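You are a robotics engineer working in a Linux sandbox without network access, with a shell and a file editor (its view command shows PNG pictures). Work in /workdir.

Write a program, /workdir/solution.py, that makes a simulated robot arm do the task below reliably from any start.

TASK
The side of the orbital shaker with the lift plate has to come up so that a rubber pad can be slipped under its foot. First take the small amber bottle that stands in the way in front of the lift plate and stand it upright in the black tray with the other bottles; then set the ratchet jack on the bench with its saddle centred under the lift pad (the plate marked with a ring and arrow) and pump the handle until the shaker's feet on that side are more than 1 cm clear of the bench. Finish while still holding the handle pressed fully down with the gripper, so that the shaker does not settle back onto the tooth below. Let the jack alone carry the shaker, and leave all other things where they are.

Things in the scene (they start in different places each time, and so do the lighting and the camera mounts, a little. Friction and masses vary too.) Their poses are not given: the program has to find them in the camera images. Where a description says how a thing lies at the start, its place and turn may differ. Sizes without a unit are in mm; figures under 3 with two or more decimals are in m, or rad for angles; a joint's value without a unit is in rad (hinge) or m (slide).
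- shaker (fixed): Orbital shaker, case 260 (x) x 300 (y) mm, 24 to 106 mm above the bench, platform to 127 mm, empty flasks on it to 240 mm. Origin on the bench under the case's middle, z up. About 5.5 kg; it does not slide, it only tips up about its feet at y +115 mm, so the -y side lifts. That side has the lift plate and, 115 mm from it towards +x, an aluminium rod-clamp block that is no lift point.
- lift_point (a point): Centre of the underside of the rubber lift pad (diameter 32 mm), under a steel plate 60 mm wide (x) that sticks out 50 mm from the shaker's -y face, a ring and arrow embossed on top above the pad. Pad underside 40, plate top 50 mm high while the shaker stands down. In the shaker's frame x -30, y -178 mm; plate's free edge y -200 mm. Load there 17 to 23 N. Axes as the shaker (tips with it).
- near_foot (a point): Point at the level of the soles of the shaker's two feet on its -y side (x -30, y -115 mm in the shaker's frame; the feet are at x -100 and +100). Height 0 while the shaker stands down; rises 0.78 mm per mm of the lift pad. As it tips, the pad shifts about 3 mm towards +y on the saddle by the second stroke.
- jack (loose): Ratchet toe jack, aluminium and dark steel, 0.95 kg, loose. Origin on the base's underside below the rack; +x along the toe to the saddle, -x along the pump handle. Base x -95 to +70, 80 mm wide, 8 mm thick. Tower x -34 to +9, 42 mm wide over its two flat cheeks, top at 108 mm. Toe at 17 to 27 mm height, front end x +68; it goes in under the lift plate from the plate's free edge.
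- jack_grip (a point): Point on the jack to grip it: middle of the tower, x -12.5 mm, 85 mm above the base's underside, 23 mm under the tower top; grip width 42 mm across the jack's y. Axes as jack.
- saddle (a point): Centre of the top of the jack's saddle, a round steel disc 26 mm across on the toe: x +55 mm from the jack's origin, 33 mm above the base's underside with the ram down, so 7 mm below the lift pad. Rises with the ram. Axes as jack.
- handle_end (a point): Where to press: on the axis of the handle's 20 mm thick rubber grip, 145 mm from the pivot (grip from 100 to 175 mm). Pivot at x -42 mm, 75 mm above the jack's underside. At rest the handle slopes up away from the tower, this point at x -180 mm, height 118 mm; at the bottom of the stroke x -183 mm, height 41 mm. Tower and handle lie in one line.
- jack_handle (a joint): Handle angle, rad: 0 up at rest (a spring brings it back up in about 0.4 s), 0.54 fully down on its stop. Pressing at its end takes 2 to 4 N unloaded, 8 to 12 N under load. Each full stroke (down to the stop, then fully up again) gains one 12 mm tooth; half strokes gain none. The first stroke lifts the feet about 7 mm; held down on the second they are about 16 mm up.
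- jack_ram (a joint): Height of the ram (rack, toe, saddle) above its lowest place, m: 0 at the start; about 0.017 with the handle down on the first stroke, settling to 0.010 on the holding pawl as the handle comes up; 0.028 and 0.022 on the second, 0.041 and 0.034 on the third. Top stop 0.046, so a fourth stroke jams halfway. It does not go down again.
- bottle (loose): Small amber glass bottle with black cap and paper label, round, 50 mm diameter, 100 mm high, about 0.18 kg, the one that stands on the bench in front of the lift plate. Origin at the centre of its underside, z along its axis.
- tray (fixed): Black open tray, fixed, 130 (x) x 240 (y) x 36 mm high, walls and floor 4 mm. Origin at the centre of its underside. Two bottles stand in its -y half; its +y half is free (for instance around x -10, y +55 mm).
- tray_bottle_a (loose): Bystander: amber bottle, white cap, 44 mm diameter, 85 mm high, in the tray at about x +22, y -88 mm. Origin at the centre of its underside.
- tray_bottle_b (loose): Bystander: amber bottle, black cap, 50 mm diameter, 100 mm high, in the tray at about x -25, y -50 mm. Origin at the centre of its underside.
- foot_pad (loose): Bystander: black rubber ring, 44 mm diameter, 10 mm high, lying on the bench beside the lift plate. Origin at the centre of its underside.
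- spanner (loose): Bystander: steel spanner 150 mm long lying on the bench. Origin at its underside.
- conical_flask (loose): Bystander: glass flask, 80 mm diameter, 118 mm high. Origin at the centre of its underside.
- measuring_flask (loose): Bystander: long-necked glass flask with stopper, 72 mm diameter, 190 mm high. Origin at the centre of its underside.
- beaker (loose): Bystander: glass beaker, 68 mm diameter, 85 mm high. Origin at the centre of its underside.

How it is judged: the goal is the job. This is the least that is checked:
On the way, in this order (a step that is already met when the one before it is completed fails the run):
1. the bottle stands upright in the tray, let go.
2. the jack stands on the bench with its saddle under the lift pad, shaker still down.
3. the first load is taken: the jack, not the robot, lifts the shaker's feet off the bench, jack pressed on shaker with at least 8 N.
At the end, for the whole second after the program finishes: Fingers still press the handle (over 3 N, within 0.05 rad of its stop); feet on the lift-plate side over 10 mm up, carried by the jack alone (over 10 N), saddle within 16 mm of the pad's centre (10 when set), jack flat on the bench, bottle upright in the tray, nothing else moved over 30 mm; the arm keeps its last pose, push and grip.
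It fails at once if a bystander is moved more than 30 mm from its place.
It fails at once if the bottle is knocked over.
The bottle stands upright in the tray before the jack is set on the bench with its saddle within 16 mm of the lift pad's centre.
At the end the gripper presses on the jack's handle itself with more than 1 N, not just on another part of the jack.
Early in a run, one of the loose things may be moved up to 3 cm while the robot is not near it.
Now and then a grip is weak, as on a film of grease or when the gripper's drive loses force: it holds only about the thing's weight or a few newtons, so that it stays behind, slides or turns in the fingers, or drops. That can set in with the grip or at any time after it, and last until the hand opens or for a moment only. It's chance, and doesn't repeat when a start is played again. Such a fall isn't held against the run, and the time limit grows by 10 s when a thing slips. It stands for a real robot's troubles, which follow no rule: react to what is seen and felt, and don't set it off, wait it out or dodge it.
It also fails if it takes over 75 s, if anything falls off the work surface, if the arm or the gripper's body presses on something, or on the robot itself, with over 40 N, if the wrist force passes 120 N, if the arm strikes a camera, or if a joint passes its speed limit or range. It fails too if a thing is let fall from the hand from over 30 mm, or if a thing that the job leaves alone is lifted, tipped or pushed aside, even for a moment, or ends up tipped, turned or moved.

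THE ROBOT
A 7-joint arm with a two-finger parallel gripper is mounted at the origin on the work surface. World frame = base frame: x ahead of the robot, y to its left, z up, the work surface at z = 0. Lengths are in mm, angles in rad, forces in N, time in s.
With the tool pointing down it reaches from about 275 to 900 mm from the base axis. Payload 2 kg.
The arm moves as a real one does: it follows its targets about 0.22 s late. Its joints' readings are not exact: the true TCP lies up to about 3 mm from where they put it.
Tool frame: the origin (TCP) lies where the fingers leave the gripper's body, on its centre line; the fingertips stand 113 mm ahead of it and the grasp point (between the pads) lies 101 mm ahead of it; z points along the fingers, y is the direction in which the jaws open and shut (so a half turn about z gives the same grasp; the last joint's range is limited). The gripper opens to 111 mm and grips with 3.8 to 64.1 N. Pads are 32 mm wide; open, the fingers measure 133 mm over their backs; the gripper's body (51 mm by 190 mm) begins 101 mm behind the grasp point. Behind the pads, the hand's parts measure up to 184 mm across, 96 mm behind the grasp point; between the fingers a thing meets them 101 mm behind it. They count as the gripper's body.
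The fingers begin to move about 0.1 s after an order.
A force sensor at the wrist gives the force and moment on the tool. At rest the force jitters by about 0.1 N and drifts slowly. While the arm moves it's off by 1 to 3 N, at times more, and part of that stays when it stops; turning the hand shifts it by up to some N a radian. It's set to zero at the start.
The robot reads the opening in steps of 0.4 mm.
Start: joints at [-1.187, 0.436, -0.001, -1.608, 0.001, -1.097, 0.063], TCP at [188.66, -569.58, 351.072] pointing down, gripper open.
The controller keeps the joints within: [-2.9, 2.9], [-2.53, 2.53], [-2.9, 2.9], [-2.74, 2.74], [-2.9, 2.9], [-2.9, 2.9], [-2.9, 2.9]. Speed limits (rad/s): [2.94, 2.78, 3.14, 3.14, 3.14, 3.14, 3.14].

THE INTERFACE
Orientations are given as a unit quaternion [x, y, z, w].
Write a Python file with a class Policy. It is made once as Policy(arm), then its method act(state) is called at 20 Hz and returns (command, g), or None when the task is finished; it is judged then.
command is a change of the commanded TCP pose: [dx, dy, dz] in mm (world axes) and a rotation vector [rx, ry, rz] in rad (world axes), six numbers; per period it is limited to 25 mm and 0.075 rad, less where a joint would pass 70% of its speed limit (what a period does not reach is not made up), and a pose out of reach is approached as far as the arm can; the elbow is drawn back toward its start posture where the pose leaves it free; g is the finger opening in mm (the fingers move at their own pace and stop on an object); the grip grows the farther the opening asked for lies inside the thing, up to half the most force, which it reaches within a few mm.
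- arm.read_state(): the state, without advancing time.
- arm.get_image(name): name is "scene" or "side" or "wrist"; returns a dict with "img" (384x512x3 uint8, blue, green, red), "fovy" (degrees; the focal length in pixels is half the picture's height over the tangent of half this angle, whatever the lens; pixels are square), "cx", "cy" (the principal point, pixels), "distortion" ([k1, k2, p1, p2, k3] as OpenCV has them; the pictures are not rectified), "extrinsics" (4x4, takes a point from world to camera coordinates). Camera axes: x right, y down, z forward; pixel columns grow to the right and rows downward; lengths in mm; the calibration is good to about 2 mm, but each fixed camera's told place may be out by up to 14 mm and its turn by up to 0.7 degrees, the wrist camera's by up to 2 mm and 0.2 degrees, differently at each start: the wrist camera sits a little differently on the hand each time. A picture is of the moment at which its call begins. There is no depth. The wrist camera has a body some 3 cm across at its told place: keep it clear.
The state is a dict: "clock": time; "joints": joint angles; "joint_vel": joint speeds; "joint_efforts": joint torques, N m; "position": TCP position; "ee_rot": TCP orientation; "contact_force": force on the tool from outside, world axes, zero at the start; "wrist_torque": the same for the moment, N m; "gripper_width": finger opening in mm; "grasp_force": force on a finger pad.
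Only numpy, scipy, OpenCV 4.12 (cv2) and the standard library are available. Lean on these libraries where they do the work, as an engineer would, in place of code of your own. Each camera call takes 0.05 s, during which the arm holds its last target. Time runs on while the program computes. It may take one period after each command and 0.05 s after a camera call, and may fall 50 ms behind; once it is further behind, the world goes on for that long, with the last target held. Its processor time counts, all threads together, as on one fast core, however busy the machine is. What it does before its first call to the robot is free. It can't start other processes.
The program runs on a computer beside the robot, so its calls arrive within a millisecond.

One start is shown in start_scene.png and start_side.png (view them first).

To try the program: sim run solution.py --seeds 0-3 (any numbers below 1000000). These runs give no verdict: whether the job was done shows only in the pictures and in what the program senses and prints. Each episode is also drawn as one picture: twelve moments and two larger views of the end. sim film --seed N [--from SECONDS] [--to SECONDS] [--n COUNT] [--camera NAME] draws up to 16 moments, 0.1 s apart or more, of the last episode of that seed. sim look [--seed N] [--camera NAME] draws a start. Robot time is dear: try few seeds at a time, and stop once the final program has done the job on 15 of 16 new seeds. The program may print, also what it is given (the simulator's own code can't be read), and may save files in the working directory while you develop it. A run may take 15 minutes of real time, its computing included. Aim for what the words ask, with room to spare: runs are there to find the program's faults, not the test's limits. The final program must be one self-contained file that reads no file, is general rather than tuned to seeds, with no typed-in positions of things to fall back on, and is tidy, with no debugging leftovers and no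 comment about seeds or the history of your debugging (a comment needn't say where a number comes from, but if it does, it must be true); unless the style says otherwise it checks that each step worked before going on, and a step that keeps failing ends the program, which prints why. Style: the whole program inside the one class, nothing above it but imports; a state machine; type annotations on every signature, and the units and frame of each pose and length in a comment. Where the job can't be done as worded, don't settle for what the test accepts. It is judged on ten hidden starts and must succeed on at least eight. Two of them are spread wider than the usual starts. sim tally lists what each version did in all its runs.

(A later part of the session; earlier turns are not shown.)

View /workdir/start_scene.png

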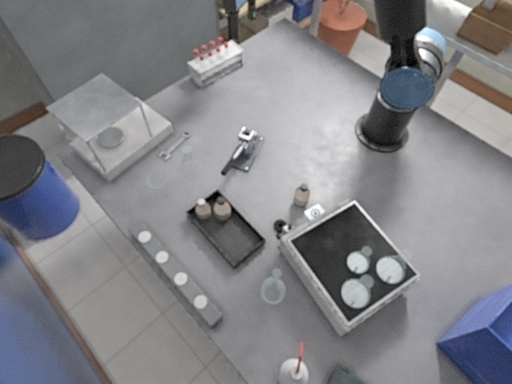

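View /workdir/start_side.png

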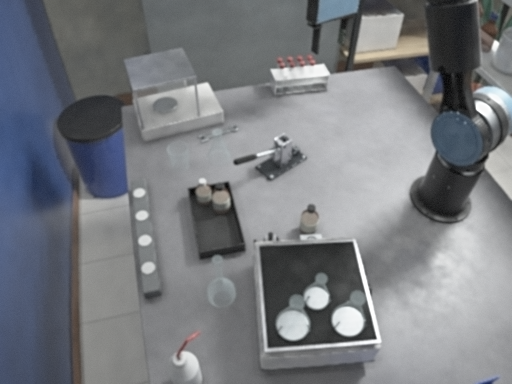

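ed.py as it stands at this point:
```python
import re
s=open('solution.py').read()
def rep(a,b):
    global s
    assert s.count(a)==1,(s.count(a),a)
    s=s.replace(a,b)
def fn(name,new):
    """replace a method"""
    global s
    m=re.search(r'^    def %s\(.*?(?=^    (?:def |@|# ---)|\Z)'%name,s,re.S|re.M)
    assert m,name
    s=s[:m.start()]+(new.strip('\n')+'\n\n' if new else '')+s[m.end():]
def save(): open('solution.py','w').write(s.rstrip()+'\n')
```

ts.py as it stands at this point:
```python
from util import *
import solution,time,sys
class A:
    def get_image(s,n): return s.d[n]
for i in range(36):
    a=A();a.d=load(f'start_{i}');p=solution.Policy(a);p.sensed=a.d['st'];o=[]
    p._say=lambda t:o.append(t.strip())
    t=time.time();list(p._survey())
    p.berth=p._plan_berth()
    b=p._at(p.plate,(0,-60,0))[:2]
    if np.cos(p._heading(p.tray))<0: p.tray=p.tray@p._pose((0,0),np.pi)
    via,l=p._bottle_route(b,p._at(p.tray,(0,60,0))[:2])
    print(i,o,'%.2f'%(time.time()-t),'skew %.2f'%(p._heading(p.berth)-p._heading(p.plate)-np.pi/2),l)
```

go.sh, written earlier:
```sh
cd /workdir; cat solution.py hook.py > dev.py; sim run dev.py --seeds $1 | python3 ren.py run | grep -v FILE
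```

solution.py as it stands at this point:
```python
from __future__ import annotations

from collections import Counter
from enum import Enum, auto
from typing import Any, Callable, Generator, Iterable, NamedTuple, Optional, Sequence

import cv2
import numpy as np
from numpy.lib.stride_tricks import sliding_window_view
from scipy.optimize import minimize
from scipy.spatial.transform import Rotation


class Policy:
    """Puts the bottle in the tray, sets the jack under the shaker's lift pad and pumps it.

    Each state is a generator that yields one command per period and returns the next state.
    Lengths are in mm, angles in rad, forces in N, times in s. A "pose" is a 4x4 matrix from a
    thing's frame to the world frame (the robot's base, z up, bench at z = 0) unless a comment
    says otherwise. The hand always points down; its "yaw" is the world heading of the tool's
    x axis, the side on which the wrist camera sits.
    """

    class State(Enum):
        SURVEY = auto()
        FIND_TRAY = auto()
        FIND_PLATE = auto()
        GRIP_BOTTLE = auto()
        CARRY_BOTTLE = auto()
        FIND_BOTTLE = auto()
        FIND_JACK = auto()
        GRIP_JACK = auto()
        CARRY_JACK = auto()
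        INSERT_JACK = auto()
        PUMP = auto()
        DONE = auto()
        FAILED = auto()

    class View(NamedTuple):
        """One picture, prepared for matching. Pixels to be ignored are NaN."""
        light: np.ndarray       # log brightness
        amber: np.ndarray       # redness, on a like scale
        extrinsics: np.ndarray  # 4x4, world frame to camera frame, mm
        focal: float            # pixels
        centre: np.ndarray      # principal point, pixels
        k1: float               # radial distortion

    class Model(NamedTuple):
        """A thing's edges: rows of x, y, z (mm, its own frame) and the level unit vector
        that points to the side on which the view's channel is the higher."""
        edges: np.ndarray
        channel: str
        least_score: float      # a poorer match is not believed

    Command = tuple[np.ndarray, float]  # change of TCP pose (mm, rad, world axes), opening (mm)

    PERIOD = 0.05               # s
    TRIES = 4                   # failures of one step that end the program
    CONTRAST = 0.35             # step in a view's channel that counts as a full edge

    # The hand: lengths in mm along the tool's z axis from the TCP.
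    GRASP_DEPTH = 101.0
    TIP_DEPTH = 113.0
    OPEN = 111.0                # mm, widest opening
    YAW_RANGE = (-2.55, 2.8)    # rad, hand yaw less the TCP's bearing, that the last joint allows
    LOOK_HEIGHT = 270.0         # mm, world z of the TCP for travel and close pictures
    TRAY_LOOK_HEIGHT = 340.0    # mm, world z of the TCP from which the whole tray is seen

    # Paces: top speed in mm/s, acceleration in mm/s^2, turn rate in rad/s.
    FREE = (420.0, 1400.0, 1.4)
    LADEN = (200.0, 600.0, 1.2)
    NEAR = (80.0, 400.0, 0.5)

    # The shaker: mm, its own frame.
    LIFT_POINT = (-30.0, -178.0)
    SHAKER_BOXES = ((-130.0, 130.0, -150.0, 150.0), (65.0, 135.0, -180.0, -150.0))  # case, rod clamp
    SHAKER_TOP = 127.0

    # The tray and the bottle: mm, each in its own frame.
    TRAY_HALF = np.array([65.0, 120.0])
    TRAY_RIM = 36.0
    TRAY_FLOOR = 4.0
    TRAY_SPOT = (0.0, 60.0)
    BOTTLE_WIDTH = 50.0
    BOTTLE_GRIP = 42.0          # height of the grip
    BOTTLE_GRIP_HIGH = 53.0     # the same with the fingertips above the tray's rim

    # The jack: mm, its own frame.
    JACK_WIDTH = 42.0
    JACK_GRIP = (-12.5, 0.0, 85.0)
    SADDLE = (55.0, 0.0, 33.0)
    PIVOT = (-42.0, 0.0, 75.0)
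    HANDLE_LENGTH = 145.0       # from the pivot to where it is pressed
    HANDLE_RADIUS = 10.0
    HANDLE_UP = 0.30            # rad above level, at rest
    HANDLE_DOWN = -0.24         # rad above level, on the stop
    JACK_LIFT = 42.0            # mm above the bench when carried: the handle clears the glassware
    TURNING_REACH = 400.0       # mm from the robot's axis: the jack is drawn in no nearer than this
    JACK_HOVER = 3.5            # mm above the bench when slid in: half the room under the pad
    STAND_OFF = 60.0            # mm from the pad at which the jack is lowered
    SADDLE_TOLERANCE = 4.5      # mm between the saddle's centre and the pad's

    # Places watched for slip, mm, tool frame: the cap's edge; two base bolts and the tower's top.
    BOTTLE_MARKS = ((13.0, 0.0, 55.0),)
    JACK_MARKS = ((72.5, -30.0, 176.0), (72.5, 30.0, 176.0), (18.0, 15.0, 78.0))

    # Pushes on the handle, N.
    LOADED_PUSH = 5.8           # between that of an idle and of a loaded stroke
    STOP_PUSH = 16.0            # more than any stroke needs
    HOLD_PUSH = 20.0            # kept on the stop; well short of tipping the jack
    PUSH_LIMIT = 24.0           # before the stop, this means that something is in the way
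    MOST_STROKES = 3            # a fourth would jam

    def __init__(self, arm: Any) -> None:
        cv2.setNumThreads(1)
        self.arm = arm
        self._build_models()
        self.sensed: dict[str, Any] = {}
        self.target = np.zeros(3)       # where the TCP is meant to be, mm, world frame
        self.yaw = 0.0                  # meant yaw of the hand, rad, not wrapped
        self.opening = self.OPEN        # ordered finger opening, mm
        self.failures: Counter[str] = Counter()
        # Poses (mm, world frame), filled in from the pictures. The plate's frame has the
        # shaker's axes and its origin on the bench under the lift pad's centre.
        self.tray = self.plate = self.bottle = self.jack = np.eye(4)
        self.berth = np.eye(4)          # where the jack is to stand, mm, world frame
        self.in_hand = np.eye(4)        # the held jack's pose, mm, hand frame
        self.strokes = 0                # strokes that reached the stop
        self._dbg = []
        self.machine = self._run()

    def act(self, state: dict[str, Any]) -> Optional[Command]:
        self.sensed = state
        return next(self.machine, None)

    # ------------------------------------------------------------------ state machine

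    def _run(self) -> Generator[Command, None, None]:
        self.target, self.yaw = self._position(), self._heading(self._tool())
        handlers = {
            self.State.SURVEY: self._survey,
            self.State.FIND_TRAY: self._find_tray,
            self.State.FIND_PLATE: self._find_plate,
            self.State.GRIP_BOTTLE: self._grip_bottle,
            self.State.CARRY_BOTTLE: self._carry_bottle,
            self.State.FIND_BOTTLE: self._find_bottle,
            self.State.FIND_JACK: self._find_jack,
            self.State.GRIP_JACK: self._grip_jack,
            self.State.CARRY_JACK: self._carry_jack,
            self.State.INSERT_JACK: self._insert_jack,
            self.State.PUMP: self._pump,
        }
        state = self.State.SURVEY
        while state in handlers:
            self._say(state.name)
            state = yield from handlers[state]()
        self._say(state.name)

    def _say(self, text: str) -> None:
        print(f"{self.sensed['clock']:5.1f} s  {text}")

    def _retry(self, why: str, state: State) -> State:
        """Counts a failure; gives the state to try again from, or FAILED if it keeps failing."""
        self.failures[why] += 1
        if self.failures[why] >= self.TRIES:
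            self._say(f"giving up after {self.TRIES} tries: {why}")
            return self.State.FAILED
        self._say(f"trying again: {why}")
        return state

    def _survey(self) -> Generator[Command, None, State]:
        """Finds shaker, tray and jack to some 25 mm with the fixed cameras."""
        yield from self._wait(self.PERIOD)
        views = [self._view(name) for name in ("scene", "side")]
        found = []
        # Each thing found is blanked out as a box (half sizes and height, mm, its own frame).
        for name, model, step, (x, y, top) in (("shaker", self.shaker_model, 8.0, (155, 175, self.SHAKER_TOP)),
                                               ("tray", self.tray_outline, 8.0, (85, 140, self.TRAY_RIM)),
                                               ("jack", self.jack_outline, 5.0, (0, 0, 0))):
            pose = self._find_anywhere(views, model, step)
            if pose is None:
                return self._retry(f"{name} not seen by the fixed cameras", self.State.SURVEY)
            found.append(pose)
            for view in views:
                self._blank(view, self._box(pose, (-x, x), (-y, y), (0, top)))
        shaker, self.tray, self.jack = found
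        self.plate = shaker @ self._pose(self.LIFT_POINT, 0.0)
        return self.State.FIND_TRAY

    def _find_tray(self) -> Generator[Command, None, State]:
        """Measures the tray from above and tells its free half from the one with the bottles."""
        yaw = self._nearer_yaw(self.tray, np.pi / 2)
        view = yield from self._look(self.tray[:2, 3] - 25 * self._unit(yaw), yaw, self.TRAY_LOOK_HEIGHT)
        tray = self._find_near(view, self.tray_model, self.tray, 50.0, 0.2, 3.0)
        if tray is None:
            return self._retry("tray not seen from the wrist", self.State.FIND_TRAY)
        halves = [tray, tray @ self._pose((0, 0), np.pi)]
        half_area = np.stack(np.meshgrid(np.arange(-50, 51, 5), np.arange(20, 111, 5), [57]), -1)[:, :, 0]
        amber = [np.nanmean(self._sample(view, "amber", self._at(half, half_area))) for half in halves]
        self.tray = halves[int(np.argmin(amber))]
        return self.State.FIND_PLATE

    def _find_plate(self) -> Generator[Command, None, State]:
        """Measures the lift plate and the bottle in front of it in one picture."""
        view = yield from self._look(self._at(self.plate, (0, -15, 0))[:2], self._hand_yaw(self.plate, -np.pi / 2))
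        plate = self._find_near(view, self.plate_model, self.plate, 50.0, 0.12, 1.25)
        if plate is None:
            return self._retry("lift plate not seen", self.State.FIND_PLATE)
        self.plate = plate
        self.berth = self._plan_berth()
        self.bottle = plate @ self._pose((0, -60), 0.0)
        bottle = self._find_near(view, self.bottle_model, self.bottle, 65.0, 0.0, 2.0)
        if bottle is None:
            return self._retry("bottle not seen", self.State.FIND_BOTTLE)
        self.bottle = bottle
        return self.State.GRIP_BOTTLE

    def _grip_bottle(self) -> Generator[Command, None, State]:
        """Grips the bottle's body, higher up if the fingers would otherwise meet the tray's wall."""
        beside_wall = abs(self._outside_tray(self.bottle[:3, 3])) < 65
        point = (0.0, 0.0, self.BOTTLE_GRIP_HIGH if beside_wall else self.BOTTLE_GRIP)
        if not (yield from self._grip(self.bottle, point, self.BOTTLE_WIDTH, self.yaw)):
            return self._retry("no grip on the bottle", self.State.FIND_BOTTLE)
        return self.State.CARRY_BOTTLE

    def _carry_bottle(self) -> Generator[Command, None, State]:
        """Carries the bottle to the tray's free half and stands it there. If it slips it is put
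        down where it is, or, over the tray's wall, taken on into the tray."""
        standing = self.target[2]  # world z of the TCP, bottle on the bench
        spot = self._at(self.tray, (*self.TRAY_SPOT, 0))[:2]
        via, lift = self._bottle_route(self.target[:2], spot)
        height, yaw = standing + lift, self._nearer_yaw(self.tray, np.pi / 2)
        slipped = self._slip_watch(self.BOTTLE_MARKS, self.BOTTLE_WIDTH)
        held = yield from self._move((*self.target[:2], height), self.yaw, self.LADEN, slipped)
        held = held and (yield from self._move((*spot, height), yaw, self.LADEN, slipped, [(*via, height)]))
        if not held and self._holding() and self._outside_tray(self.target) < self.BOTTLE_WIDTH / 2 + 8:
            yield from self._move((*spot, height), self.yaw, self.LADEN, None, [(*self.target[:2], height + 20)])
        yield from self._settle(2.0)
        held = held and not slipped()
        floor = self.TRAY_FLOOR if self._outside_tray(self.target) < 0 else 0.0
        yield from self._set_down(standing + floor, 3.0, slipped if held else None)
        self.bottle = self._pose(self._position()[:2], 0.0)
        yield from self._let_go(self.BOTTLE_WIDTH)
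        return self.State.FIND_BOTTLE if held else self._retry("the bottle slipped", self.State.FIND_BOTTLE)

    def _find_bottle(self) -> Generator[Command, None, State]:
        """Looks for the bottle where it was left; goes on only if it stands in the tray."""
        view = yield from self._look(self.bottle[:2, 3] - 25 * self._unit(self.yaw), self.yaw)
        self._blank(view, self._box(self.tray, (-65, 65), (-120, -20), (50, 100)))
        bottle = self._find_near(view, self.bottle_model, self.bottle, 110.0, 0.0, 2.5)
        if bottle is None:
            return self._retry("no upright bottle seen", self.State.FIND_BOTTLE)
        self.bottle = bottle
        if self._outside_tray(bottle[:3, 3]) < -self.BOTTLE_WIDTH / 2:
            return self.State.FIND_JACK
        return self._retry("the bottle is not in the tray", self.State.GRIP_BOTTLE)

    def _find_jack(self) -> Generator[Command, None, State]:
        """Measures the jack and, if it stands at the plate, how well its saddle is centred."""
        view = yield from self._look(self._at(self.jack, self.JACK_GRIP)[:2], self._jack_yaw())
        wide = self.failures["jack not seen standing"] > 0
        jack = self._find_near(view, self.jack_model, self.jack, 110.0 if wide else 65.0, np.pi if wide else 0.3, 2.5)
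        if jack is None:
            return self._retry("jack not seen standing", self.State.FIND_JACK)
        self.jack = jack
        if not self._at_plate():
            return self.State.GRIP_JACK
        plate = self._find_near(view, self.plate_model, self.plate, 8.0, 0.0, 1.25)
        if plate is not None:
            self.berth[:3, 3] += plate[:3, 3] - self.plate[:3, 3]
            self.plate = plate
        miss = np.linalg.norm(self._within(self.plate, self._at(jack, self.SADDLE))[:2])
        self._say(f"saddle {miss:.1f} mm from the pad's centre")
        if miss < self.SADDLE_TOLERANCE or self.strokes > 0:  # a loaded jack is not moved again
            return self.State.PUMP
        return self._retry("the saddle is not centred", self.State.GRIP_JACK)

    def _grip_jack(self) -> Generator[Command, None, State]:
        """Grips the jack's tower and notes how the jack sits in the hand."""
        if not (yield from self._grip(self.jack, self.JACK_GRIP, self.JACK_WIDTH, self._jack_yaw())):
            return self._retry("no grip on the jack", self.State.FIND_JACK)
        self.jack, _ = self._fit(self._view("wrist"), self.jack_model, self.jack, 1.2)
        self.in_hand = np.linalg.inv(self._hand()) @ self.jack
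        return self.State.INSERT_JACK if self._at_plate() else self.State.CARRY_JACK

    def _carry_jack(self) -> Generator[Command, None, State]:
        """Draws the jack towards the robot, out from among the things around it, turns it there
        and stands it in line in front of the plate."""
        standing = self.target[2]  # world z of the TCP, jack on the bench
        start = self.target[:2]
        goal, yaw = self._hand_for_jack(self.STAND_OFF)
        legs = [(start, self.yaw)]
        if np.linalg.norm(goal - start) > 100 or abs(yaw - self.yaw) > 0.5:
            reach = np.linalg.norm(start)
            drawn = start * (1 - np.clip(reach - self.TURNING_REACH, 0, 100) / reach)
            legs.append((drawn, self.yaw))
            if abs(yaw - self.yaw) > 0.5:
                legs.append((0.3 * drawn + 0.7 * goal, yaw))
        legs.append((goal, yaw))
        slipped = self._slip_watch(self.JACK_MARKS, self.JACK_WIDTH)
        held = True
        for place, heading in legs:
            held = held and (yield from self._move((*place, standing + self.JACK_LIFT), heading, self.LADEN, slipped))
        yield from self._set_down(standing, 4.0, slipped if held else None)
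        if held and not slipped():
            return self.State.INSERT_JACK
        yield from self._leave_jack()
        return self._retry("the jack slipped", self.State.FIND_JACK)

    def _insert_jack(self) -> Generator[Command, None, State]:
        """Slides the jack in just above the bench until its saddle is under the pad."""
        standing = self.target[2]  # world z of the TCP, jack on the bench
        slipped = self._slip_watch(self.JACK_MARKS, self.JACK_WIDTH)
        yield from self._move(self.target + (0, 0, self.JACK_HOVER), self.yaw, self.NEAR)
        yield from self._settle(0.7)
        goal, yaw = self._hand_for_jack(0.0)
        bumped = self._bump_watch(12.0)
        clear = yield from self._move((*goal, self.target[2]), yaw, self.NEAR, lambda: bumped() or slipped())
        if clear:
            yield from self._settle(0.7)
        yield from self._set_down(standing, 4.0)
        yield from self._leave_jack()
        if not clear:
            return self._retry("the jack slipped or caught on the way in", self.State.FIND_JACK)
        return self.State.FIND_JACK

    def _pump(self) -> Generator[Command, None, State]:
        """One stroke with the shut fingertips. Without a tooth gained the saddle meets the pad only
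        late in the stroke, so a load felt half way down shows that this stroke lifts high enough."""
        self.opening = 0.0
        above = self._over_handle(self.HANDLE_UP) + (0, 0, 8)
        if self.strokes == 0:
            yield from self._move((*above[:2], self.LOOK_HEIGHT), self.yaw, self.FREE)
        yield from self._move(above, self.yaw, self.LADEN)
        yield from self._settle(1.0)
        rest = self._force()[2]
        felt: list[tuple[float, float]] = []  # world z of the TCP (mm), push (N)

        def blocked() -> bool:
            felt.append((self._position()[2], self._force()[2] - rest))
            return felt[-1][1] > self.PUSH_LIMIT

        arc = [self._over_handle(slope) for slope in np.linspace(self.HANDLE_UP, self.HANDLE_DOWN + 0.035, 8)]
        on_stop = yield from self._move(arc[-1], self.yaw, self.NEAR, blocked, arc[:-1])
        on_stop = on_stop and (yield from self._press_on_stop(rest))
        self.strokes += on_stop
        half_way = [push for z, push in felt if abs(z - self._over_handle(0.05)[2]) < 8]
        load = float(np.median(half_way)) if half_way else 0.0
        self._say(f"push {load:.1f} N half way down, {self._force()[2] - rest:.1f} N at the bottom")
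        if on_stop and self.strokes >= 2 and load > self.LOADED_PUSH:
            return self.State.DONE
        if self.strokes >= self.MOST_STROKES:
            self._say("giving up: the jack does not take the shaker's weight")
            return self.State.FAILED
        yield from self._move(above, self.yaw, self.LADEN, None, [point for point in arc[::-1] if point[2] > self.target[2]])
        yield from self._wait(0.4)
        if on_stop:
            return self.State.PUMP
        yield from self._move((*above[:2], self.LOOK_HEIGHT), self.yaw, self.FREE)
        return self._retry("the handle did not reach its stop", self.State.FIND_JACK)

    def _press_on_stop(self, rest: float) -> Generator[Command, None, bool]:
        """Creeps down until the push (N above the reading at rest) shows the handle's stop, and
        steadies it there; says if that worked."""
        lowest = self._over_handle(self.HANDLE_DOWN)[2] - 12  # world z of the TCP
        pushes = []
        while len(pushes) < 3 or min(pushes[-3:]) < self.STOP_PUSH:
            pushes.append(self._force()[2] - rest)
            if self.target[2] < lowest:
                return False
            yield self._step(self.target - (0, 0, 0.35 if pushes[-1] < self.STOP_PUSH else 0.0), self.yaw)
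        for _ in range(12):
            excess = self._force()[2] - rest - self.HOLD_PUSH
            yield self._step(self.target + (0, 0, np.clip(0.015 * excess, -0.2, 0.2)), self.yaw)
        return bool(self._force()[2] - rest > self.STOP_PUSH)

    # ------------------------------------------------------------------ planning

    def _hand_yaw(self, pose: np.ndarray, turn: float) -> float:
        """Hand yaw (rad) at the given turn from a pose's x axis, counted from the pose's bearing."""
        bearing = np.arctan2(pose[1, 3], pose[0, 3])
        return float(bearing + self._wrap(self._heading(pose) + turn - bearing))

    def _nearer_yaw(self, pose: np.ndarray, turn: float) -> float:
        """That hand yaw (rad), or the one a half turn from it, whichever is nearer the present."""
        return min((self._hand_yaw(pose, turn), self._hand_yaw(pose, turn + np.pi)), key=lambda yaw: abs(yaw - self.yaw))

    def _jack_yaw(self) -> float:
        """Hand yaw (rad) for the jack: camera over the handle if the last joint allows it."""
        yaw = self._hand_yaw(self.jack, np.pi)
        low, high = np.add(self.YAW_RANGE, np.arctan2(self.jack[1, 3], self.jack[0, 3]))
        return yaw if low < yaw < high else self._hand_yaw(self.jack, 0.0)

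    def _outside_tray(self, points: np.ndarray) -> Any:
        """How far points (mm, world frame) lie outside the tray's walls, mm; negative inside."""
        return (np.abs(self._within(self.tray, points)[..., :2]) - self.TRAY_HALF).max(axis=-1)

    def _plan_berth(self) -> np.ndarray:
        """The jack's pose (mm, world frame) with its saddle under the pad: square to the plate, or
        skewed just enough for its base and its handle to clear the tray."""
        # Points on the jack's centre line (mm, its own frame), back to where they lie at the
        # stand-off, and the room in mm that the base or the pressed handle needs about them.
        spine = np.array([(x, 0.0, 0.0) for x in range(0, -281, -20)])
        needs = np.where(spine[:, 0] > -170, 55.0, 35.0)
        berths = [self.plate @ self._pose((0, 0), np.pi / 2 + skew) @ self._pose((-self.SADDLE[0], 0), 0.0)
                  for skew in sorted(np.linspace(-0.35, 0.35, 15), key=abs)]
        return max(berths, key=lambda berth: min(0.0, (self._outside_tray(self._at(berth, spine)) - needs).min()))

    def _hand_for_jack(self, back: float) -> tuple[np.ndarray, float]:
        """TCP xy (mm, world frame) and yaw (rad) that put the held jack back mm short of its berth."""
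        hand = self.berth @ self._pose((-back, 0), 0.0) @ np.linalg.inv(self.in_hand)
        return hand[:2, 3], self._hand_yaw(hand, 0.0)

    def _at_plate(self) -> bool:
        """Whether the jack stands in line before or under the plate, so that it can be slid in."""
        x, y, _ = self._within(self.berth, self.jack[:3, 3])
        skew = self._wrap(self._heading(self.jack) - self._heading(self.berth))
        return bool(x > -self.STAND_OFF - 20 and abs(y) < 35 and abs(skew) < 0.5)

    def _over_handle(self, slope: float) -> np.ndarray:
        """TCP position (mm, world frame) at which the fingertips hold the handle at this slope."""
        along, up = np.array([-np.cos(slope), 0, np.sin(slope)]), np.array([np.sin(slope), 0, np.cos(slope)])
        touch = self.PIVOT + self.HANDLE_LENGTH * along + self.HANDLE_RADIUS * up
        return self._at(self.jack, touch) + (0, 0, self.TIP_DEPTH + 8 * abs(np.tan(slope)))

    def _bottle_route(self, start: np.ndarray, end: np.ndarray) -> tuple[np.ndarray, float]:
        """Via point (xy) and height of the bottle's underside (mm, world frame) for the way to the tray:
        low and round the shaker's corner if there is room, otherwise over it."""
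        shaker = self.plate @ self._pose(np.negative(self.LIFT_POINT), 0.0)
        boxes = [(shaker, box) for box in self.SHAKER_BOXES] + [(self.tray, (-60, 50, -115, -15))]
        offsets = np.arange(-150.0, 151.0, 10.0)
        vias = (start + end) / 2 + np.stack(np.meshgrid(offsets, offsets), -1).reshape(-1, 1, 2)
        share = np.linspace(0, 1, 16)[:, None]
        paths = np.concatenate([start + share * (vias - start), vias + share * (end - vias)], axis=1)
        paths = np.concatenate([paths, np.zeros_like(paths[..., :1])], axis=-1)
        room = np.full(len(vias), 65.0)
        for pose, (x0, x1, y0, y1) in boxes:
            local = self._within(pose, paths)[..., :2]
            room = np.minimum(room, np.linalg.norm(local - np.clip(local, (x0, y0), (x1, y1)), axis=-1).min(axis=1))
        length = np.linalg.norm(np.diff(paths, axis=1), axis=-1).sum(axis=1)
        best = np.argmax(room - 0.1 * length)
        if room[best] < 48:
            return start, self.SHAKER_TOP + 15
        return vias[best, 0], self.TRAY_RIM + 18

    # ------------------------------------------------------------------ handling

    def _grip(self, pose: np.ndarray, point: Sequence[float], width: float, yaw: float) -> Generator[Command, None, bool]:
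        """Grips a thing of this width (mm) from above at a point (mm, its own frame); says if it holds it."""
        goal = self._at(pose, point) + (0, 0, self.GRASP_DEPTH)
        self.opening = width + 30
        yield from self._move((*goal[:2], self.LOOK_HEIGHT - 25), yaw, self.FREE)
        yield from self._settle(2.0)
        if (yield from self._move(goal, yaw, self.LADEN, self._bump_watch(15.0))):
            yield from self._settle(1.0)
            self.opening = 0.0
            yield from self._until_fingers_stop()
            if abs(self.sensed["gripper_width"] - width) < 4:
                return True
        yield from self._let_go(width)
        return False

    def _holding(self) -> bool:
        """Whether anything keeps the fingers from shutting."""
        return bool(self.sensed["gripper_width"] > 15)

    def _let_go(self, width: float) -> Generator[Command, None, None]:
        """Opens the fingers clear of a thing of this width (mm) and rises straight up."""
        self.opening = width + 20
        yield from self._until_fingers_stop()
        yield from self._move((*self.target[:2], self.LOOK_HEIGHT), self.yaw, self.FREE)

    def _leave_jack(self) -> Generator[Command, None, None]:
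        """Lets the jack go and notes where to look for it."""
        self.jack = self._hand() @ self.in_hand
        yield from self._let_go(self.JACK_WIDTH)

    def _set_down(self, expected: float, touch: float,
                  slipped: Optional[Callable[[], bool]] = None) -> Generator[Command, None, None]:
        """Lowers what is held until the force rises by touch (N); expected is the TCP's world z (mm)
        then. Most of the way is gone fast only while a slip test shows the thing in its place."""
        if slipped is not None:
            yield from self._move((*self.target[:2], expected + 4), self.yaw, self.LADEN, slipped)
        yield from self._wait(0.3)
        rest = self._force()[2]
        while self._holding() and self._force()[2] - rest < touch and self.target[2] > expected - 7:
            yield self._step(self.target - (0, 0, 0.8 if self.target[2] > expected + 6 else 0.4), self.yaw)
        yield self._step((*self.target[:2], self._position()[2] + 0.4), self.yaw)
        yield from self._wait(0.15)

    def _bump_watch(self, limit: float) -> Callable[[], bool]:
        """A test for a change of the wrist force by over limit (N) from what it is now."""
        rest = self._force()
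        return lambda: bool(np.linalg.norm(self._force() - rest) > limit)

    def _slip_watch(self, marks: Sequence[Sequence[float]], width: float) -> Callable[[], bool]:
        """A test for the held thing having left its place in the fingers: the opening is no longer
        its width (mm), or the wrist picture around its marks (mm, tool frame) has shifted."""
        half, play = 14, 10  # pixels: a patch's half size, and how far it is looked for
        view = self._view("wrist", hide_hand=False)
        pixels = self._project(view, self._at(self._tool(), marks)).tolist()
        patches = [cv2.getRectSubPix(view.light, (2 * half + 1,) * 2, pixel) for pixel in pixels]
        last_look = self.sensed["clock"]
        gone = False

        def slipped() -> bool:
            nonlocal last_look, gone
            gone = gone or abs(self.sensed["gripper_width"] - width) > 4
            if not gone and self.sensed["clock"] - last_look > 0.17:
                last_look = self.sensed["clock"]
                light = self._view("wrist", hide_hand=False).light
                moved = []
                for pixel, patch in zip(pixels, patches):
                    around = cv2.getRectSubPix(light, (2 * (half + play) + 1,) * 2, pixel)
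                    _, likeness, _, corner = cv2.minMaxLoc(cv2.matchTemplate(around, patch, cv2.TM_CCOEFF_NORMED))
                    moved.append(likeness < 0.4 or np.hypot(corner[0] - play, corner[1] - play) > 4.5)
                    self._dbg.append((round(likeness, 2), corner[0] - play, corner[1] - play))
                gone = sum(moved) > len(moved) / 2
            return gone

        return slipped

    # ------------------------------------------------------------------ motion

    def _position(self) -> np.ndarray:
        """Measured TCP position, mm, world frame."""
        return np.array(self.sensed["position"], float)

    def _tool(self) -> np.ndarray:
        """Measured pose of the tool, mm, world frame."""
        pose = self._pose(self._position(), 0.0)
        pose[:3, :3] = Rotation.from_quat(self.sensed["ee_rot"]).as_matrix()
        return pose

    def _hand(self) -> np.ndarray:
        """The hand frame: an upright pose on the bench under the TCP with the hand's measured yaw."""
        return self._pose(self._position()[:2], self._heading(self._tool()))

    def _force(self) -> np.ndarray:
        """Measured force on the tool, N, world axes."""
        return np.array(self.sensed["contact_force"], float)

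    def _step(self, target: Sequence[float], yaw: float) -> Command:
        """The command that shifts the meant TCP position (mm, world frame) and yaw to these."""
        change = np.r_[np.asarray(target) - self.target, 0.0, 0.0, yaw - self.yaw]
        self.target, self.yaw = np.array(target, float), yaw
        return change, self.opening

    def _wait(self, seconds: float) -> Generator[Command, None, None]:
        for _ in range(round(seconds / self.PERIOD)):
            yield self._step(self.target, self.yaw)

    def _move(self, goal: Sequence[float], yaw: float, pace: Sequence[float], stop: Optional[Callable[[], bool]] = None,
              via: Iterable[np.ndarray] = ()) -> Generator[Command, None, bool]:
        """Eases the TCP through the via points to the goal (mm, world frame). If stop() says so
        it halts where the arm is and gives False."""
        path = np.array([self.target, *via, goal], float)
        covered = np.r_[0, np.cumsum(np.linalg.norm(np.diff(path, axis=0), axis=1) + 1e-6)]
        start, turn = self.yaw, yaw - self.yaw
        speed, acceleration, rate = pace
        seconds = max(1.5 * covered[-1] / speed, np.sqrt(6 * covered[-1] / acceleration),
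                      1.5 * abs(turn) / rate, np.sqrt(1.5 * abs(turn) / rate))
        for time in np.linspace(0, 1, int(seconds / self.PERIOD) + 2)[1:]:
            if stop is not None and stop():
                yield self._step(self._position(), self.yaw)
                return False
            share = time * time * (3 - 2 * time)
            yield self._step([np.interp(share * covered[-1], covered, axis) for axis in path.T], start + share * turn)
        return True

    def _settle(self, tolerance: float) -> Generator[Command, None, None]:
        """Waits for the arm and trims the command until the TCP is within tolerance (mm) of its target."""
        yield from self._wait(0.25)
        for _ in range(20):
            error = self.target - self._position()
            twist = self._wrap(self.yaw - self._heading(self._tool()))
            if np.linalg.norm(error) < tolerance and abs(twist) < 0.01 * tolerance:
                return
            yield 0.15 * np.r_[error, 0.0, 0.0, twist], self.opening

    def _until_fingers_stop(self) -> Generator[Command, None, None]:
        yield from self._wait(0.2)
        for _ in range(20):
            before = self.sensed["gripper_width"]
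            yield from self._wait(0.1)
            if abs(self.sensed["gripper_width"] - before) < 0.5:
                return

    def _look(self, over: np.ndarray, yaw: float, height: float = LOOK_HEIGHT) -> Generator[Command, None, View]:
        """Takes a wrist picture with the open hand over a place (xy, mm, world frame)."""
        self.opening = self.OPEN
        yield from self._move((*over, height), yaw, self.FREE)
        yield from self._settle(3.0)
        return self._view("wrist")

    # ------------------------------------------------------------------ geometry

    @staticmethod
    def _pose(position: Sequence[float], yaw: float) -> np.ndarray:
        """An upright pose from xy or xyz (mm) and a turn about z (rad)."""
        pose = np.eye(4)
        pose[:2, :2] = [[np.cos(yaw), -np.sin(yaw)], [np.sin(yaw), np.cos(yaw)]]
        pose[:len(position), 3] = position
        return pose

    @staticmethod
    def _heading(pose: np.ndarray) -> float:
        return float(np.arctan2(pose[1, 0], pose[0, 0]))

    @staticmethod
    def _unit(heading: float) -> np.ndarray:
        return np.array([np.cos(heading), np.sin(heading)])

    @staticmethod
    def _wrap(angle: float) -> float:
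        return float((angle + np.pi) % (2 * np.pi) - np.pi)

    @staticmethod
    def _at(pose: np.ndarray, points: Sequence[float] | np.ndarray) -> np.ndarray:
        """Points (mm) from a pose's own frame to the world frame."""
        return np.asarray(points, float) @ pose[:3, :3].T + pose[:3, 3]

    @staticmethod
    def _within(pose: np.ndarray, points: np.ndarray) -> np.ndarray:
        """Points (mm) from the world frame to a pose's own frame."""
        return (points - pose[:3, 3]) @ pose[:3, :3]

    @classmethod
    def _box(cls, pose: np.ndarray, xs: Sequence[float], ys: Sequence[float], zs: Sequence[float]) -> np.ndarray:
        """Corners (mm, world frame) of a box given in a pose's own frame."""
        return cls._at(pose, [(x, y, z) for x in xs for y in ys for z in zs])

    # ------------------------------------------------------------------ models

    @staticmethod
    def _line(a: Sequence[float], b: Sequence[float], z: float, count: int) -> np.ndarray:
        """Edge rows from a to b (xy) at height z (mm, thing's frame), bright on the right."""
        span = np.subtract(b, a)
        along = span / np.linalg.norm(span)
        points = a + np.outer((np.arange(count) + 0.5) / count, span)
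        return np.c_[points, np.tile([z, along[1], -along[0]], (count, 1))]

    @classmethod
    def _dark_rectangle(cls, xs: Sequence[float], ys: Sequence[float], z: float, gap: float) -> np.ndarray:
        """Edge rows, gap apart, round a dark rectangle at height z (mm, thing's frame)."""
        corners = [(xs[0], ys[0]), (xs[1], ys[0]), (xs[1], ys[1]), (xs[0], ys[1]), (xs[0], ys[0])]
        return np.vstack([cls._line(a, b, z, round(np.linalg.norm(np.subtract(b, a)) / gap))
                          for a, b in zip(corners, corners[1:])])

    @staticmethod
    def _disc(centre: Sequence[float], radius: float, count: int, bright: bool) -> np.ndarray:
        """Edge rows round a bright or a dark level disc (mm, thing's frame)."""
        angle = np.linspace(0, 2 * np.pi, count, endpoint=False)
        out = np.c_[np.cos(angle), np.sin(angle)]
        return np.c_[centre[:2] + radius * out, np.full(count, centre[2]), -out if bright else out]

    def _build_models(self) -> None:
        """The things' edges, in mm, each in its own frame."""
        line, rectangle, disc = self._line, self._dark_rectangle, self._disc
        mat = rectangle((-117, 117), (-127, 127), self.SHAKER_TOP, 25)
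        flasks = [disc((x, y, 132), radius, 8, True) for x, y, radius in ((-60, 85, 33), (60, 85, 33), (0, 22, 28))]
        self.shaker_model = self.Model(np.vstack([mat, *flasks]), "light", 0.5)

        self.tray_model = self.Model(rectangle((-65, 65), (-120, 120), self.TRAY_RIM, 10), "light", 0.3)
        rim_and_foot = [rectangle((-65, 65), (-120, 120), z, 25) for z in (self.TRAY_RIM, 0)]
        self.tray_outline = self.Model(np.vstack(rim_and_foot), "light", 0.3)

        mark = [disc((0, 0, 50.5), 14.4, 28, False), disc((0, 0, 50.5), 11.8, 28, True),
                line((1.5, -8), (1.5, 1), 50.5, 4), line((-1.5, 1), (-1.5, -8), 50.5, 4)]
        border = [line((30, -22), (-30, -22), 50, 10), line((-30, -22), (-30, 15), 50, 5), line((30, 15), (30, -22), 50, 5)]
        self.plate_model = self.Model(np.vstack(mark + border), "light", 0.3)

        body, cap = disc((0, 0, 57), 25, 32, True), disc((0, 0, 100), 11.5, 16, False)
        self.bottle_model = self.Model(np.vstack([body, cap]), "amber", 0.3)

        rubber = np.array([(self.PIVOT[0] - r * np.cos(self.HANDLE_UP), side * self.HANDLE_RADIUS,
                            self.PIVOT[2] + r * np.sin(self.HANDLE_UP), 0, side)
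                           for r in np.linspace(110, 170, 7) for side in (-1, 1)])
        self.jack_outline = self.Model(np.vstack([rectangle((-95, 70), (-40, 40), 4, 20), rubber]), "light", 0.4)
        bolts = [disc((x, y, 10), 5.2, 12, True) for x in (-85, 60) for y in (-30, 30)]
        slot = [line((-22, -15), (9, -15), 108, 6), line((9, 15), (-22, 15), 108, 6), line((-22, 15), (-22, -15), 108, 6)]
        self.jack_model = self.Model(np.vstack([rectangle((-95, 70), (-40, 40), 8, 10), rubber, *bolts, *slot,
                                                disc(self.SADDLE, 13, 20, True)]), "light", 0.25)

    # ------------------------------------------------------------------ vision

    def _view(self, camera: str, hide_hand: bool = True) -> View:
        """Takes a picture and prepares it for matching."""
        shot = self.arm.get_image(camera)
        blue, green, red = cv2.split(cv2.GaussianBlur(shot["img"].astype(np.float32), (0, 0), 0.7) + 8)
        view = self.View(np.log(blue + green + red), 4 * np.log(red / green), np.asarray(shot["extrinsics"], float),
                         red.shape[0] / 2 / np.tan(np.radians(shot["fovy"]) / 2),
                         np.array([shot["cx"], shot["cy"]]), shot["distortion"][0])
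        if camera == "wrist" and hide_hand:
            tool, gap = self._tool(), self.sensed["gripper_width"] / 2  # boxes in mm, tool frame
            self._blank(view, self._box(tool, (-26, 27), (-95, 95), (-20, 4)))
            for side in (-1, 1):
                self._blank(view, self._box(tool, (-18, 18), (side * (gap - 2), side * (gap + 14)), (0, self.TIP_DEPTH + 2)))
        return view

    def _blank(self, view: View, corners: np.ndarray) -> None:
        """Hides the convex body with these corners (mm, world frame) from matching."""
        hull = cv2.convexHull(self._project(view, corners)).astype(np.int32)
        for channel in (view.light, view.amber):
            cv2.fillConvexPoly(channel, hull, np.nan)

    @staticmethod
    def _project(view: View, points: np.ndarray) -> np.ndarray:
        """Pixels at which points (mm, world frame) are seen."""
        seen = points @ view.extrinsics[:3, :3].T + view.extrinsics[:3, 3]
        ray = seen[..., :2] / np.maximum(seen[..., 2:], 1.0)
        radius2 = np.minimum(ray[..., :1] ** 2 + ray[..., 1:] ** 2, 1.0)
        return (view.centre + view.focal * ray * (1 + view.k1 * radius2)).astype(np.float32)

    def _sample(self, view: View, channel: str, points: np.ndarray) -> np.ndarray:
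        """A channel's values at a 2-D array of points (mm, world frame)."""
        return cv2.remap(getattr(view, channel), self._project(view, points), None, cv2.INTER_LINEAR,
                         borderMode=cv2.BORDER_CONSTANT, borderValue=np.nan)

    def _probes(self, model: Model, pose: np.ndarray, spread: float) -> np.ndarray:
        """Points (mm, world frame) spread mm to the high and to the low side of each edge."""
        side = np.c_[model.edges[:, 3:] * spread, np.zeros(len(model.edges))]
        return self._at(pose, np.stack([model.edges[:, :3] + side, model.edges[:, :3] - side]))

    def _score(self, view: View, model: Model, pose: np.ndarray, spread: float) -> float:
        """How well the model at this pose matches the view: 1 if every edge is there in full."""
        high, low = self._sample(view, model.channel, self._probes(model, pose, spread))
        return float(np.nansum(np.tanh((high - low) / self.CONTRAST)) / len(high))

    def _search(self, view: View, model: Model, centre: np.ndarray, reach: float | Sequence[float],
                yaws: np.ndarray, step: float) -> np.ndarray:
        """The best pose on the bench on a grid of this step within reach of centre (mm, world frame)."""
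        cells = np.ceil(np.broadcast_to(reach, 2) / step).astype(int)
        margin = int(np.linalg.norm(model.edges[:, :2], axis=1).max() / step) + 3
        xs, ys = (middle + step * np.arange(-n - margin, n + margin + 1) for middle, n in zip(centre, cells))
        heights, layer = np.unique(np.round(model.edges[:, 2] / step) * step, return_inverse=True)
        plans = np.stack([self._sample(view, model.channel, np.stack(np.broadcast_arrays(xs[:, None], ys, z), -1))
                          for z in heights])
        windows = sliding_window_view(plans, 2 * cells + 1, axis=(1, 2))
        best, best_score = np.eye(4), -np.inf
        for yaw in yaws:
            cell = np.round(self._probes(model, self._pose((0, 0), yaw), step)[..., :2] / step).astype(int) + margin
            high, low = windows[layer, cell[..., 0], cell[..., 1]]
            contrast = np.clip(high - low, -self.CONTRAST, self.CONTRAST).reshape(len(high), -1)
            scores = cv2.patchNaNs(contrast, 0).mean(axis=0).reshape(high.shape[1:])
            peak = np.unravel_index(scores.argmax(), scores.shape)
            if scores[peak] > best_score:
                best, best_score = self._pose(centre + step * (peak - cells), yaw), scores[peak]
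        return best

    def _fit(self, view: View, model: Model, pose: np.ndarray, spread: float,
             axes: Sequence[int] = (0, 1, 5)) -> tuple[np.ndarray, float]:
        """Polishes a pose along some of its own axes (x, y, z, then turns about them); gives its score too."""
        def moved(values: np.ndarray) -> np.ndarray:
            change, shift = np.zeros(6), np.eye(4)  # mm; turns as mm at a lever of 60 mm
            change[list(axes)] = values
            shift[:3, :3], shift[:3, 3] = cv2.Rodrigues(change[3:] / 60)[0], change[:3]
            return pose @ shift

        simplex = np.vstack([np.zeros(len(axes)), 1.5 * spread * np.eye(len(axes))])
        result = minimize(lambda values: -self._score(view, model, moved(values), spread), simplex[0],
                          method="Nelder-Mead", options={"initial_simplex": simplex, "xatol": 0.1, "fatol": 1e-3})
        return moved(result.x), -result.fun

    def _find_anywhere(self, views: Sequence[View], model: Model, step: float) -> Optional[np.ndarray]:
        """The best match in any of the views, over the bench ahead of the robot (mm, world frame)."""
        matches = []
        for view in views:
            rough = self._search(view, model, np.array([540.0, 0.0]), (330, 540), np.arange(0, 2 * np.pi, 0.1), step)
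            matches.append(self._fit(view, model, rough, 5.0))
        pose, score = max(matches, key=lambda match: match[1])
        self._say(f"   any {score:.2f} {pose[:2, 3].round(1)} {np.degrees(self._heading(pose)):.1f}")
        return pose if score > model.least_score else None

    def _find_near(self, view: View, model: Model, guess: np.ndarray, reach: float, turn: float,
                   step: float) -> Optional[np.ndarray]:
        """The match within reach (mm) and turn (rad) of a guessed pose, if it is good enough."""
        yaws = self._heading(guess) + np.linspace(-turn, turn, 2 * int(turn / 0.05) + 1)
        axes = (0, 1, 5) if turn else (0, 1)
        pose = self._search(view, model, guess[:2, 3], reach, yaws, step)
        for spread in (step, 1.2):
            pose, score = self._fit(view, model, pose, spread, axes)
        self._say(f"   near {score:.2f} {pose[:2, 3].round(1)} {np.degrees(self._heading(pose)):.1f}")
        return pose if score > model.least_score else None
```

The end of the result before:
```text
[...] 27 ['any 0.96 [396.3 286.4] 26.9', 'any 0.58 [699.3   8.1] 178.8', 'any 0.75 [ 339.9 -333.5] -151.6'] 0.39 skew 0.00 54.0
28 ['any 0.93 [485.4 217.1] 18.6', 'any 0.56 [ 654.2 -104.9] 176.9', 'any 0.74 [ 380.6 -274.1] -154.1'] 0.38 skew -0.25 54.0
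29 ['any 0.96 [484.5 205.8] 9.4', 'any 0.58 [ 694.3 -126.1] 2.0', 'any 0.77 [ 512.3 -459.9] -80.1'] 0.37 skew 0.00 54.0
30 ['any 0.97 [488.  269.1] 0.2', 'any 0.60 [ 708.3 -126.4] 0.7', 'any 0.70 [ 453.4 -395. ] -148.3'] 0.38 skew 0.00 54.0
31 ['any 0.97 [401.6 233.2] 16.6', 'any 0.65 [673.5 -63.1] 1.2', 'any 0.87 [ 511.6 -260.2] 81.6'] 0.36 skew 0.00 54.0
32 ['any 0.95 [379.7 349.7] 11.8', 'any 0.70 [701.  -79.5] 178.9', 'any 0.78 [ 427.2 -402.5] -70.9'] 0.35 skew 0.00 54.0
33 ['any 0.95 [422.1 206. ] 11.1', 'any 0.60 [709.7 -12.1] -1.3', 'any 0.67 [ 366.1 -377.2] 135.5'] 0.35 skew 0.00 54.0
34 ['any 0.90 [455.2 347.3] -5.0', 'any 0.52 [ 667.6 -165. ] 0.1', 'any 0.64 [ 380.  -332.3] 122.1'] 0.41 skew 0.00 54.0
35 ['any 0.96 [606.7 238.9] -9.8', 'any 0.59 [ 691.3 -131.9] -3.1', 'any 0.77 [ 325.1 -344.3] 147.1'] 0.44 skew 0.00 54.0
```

```bash
cd /workdir; cat > e2.py <<'E'
from ed import *
rep('''        rim_and_foot = [rectangle((-65, 65), (-120, 120), z, 25) for z in (self.TRAY_RIM, 0)]
        self.tray_outline = self.Model(np.vstack(rim_and_foot), "light", 0.3)
''','''        # Seen aslant, the tray's outline is a little larger than its section at half height.
        self.tray_outline = self.Model(rectangle((-68, 68), (-129, 129), self.TRAY_RIM / 2, 20), "light", 0.35)
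''')
rep("self.tray, 50.0, 0.2, 3.0","self.tray, 60.0, 0.2, 3.0")
save()
E
python3 e2.py; OMP_NUM_THREADS=1 python3 ts.py | cut -d, -f2 | tr '\n' ' '; bash go.sh 1-3
```

```text
 'any 0.79 [ 698.7 -139.1] 179.3'  'any 0.77 [660.2 -87.1] -1.6'  'any 0.78 [735.2  38.3] 177.5'  'any 0.88 [658.7 -49.5] -1.8'  'any 0.78 [684.6 -91. ] -179.2'  'any 0.68 [708.4 -67.1] -0.4'  'any 0.77 [ 688.7 -122.2] 179.4'  'any 0.86 [719.1 -52.2] -177.0'  'any 0.75 [ 710.3 -103.6] 179.9'  'any 0.72 [642.5 -70. ] 0.2'  'any 0.69 [694.  -79.5] -179.3'  'any 0.79 [727.3 -60.9] -179.8'  'any 0.82 [ 682.3 -139.6] 178.1'  'any 0.85 [ 699.1 -145.1] 179.9'  'any 0.79 [ 699.5 -186.3] 178.9'  'any 0.82 [ 685.9 -107.8] 1.3'  'any 0.82 [ 698.  -118.8] 178.1'  'any 0.77 [697.9 -63.4] -178.8'  'any 0.82 [691.  -77.8] -179.9'  'any 0.84 [683.6 -10.7] -178.1'  'any 0.82 [ 712.5 -158.7] 177.1'  'any 0.87 [711.1 -17.3] 177.8'  'any 0.69 [699.9 -86.3] 1.5'  'any 0.84 [ 703.8 -118.6] -178.4'  'any 0.78 [ 703.3 -118.5] -1.6'  'any 0.78 [692.9 -66.8] 178.4'  'any 0.80 [ 676.2 -114. ] 178.6'  'any 0.77 [725.4   1.3] 179.2'  'any 0.71 [ 654.4 -111.6] 177.2'  'any 0.81 [ 715.4 -164.2] 1.6'  'any 0.80 [ 709.4 -124.5] -178.2'  'any 0.86 [674.2 -86.2] -177.9'  'any 0.85 [701.  -77.1] 178.4'  'any 0.73 [710.8 -25.3] 179.2'  'any 0.74 [ 688.1 -193.6] 1.5'  'any 0.84 [ 696.4 -160.3] 175.4' seed 1: ran (44.68 s, 0.42 s of it while the program computed)
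  peaks (forces smoothed over 0.04 s; joint_speed as a share of its limit): {'wrist_N': 24.22, 'joint_speed': 0.58}
  printed:
      0.0 s  SURVEY
      0.1 s     any 0.89 [507.3 307.5] 9.7
      0.1 s     any 0.77 [660.4 -86.9] -1.5
      0.1 s     any 0.63 [ 407.6 -371.5] 165.5
      0.1 s  FIND_TRAY
      3.3 s     near 0.49 [666.4 -88.5] -0.2
      3.3 s  FIND_PLATE
      4.8 s     near 0.80 [503.3 119. ] 10.3
      4.8 s     near 0.61 [509.6  50.1] 10.3
      4.8 s  GRIP_BOTTLE
      7.6 s  CARRY_BOTTLE
          watch n 18 min like 0.98 max shift [2. 0.] last [[0.99, 0.0, 0.0], [0.99, -1.0, 0.0], [0.99, 0.0, 0.0]]
     14.1 s  FIND_BOTTLE
     14.7 s     near 0.62 [667.8 -28. ] 0.0
     14.7 s  FIND_JACK
     16.6 s     near 0.56 [ 432.8 -384.6] 165.5
     16.6 s  GRIP_JACK
     18.9 s  CARRY_JACK
          watch n 108 min like 0.73 max shift [1. 1.] last [[0.92, 0.0, 0.0], [0.8, 0.0, 0.0], [0.8, 1.0, 0.0]]
     27.2 s  INSERT_JACK
          watch n 24 min like 0.98 max shift [0. 1.] last [[0.98, 0.0, 0.0], [0.98, 0.0, 1.0], [0.99, 0.0, 0.0]]
     32.3 s  FIND_JACK
     32.6 s     near 0.42 [514.5  64.5] 100.3
     32.6 s     near 0.57 [503.1 118.7] 10.3
     32.6 s  saddle 1.6 mm from the pad's centre
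     32.6 s  PUMP
     37.9 s  push 3.2 N half way down, 23.4 N at the bottom
     39.3 s  PUMP
     43.2 s  push 9.5 N half way down, 22.1 N at the bottom
     43.2 s  DONE
seed 2: ran (53.08 s, 0.42 s of it while the program computed)
  peaks (forces smoothed over 0.04 s; joint_speed as a share of its limit): {'wrist_N': 25.26, 'joint_speed': 0.32}
  printed:
      0.0 s  SURVEY
      0.1 s     any 0.93 [488.3 287.2] 0.7
      0.1 s     any 0.78 [735.   38.4] 177.6
      0.1 s     any 0.79 [ 476.2 -248.3] 110.7
      0.1 s  FIND_TRAY
      3.8 s     near 0.53 [717.1  19.3] 178.0
      3.8 s  FIND_PLATE
      5.4 s     near 0.85 [461.6  89.9] 0.9
      5.4 s     near 0.78 [464.9  27.1] 0.9
      5.4 s  GRIP_BOTTLE
      8.2 s  CARRY_BOTTLE
     24.1 s  trying again: the bottle slipped
          watch n 18 min like 0.81 max shift [8. 2.] last [[0.85, 0.0, -1.0], [0.87, 2.0, 0.0], [0.81, 8.0, 2.0]]
     24.1 s  FIND_BOTTLE
     25.0 s     near 0.71 [721.8  81.4] 0.0
     25.0 s  FIND_JACK
     27.0 s     near 0.71 [ 466.9 -265.1] 111.0
     27.0 s  GRIP_JACK
     29.4 s  CARRY_JACK
          watch n 81 min like 0.88 max shift [0. 1.] last [[0.93, 0.0, 0.0], [0.9, 0.0, 0.0], [0.93, 0.0, 0.0]]
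     35.9 s  INSERT_JACK
          watch n 24 min like 0.99 max shift [0. 0.] last [[0.99, 0.0, 0.0], [0.99, 0.0, 0.0], [1.0, 0.0, 0.0]]
     40.9 s  FIND_JACK
     41.2 s     near 0.45 [462.7  35. ] 91.0
     41.2 s     near 0.58 [461.5  89.2] 0.9
     41.2 s  saddle 0.8 mm from the pad's centre
     41.2 s  PUMP
     46.4 s  push 3.6 N half way down, 24.7 N at the bottom
     47.8 s  PUMP
     51.6 s  push 10.8 N half way down, 22.4 N at the bottom
     51.6 s  DONE
seed 3: ran (61.47 s, 0.42 s of it while the program computed)
  peaks (forces smoothed over 0.04 s; joint_speed as a share of its limit): {'wrist_N': 25.05, 'joint_speed': 0.54}
  printed:
      0.0 s  SURVEY
      0.1 s     any 0.90 [463.1 338.1] 6.9
      0.1 s     any 0.87 [658.5 -49.3] -1.9
      0.1 s     any 0.67 [ 411.  -295.2] -138.4
      0.1 s  FIND_TRAY
      3.4 s     near 0.76 [661.1 -46.5] -1.1
      3.4 s  FIND_PLATE
      4.9 s     near 0.82 [451.4 151.3] 7.1
      4.9 s     near 0.67 [447.   80.2] 7.1
      4.9 s  GRIP_BOTTLE
      8.0 s  CARRY_BOTTLE
     16.9 s  trying again: the bottle slipped
          watch n 12 min like 0.82 max shift [10.  2.] last [[0.97, 0.0, 0.0], [0.94, 1.0, 0.0], [0.82, 10.0, 2.0]]
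     16.9 s  FIND_BOTTLE
     17.5 s     near 0.63 [557.7  45.1] 0.0
     17.5 s  trying again: the bottle is not in the tray
     17.5 s  GRIP_BOTTLE
     20.5 s  CARRY_BOTTLE
     29.1 s  trying again: the bottle slipped
          watch n 9 min like 0.83 max shift [10.  1.] last [[0.92, 1.0, 0.0], [0.85, 1.0, 0.0], [0.83, 10.0, 1.0]]
     29.1 s  FIND_BOTTLE
     29.7 s     near 0.52 [663.4  14.7] 0.0
     29.7 s  FIND_JACK
     32.5 s     near 0.74 [ 421.3 -309.3] -138.7
     32.5 s  GRIP_JACK
     34.8 s  CARRY_JACK
          watch n 123 min like 0.63 max shift [2. 1.] last [[0.79, 0.0, -1.0], [0.68, 0.0, 0.0], [0.69, 2.0, -1.0]]
     44.1 s  INSERT_JACK
          watch n 24 min like 0.97 max shift [0. 1.] last [[0.97, 0.0, 1.0], [0.98, 0.0, 0.0], [0.98, 0.0, 0.0]]
     49.1 s  FIND_JACK
     49.5 s     near 0.49 [459.3  95.9] 97.5
     49.5 s     near 0.58 [451.4 150.7] 7.1
     49.5 s  saddle 0.9 mm from the pad's centre
     49.5 s  PUMP
     54.7 s  push 3.7 N half way down, 24.5 N at the bottom
     56.1 s  PUMP
     60.0 s  push 9.7 N half way down, 23.7 N at the bottom
     60.0 s  DONE
seed 1 drawn, picture: /workdir/pics/film_44_1.png
seed 2 drawn, picture: /workdir/pics/film_44_2.png
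seed 3 drawn, picture: /workdir/pics/film_44_3.png
3 run
```

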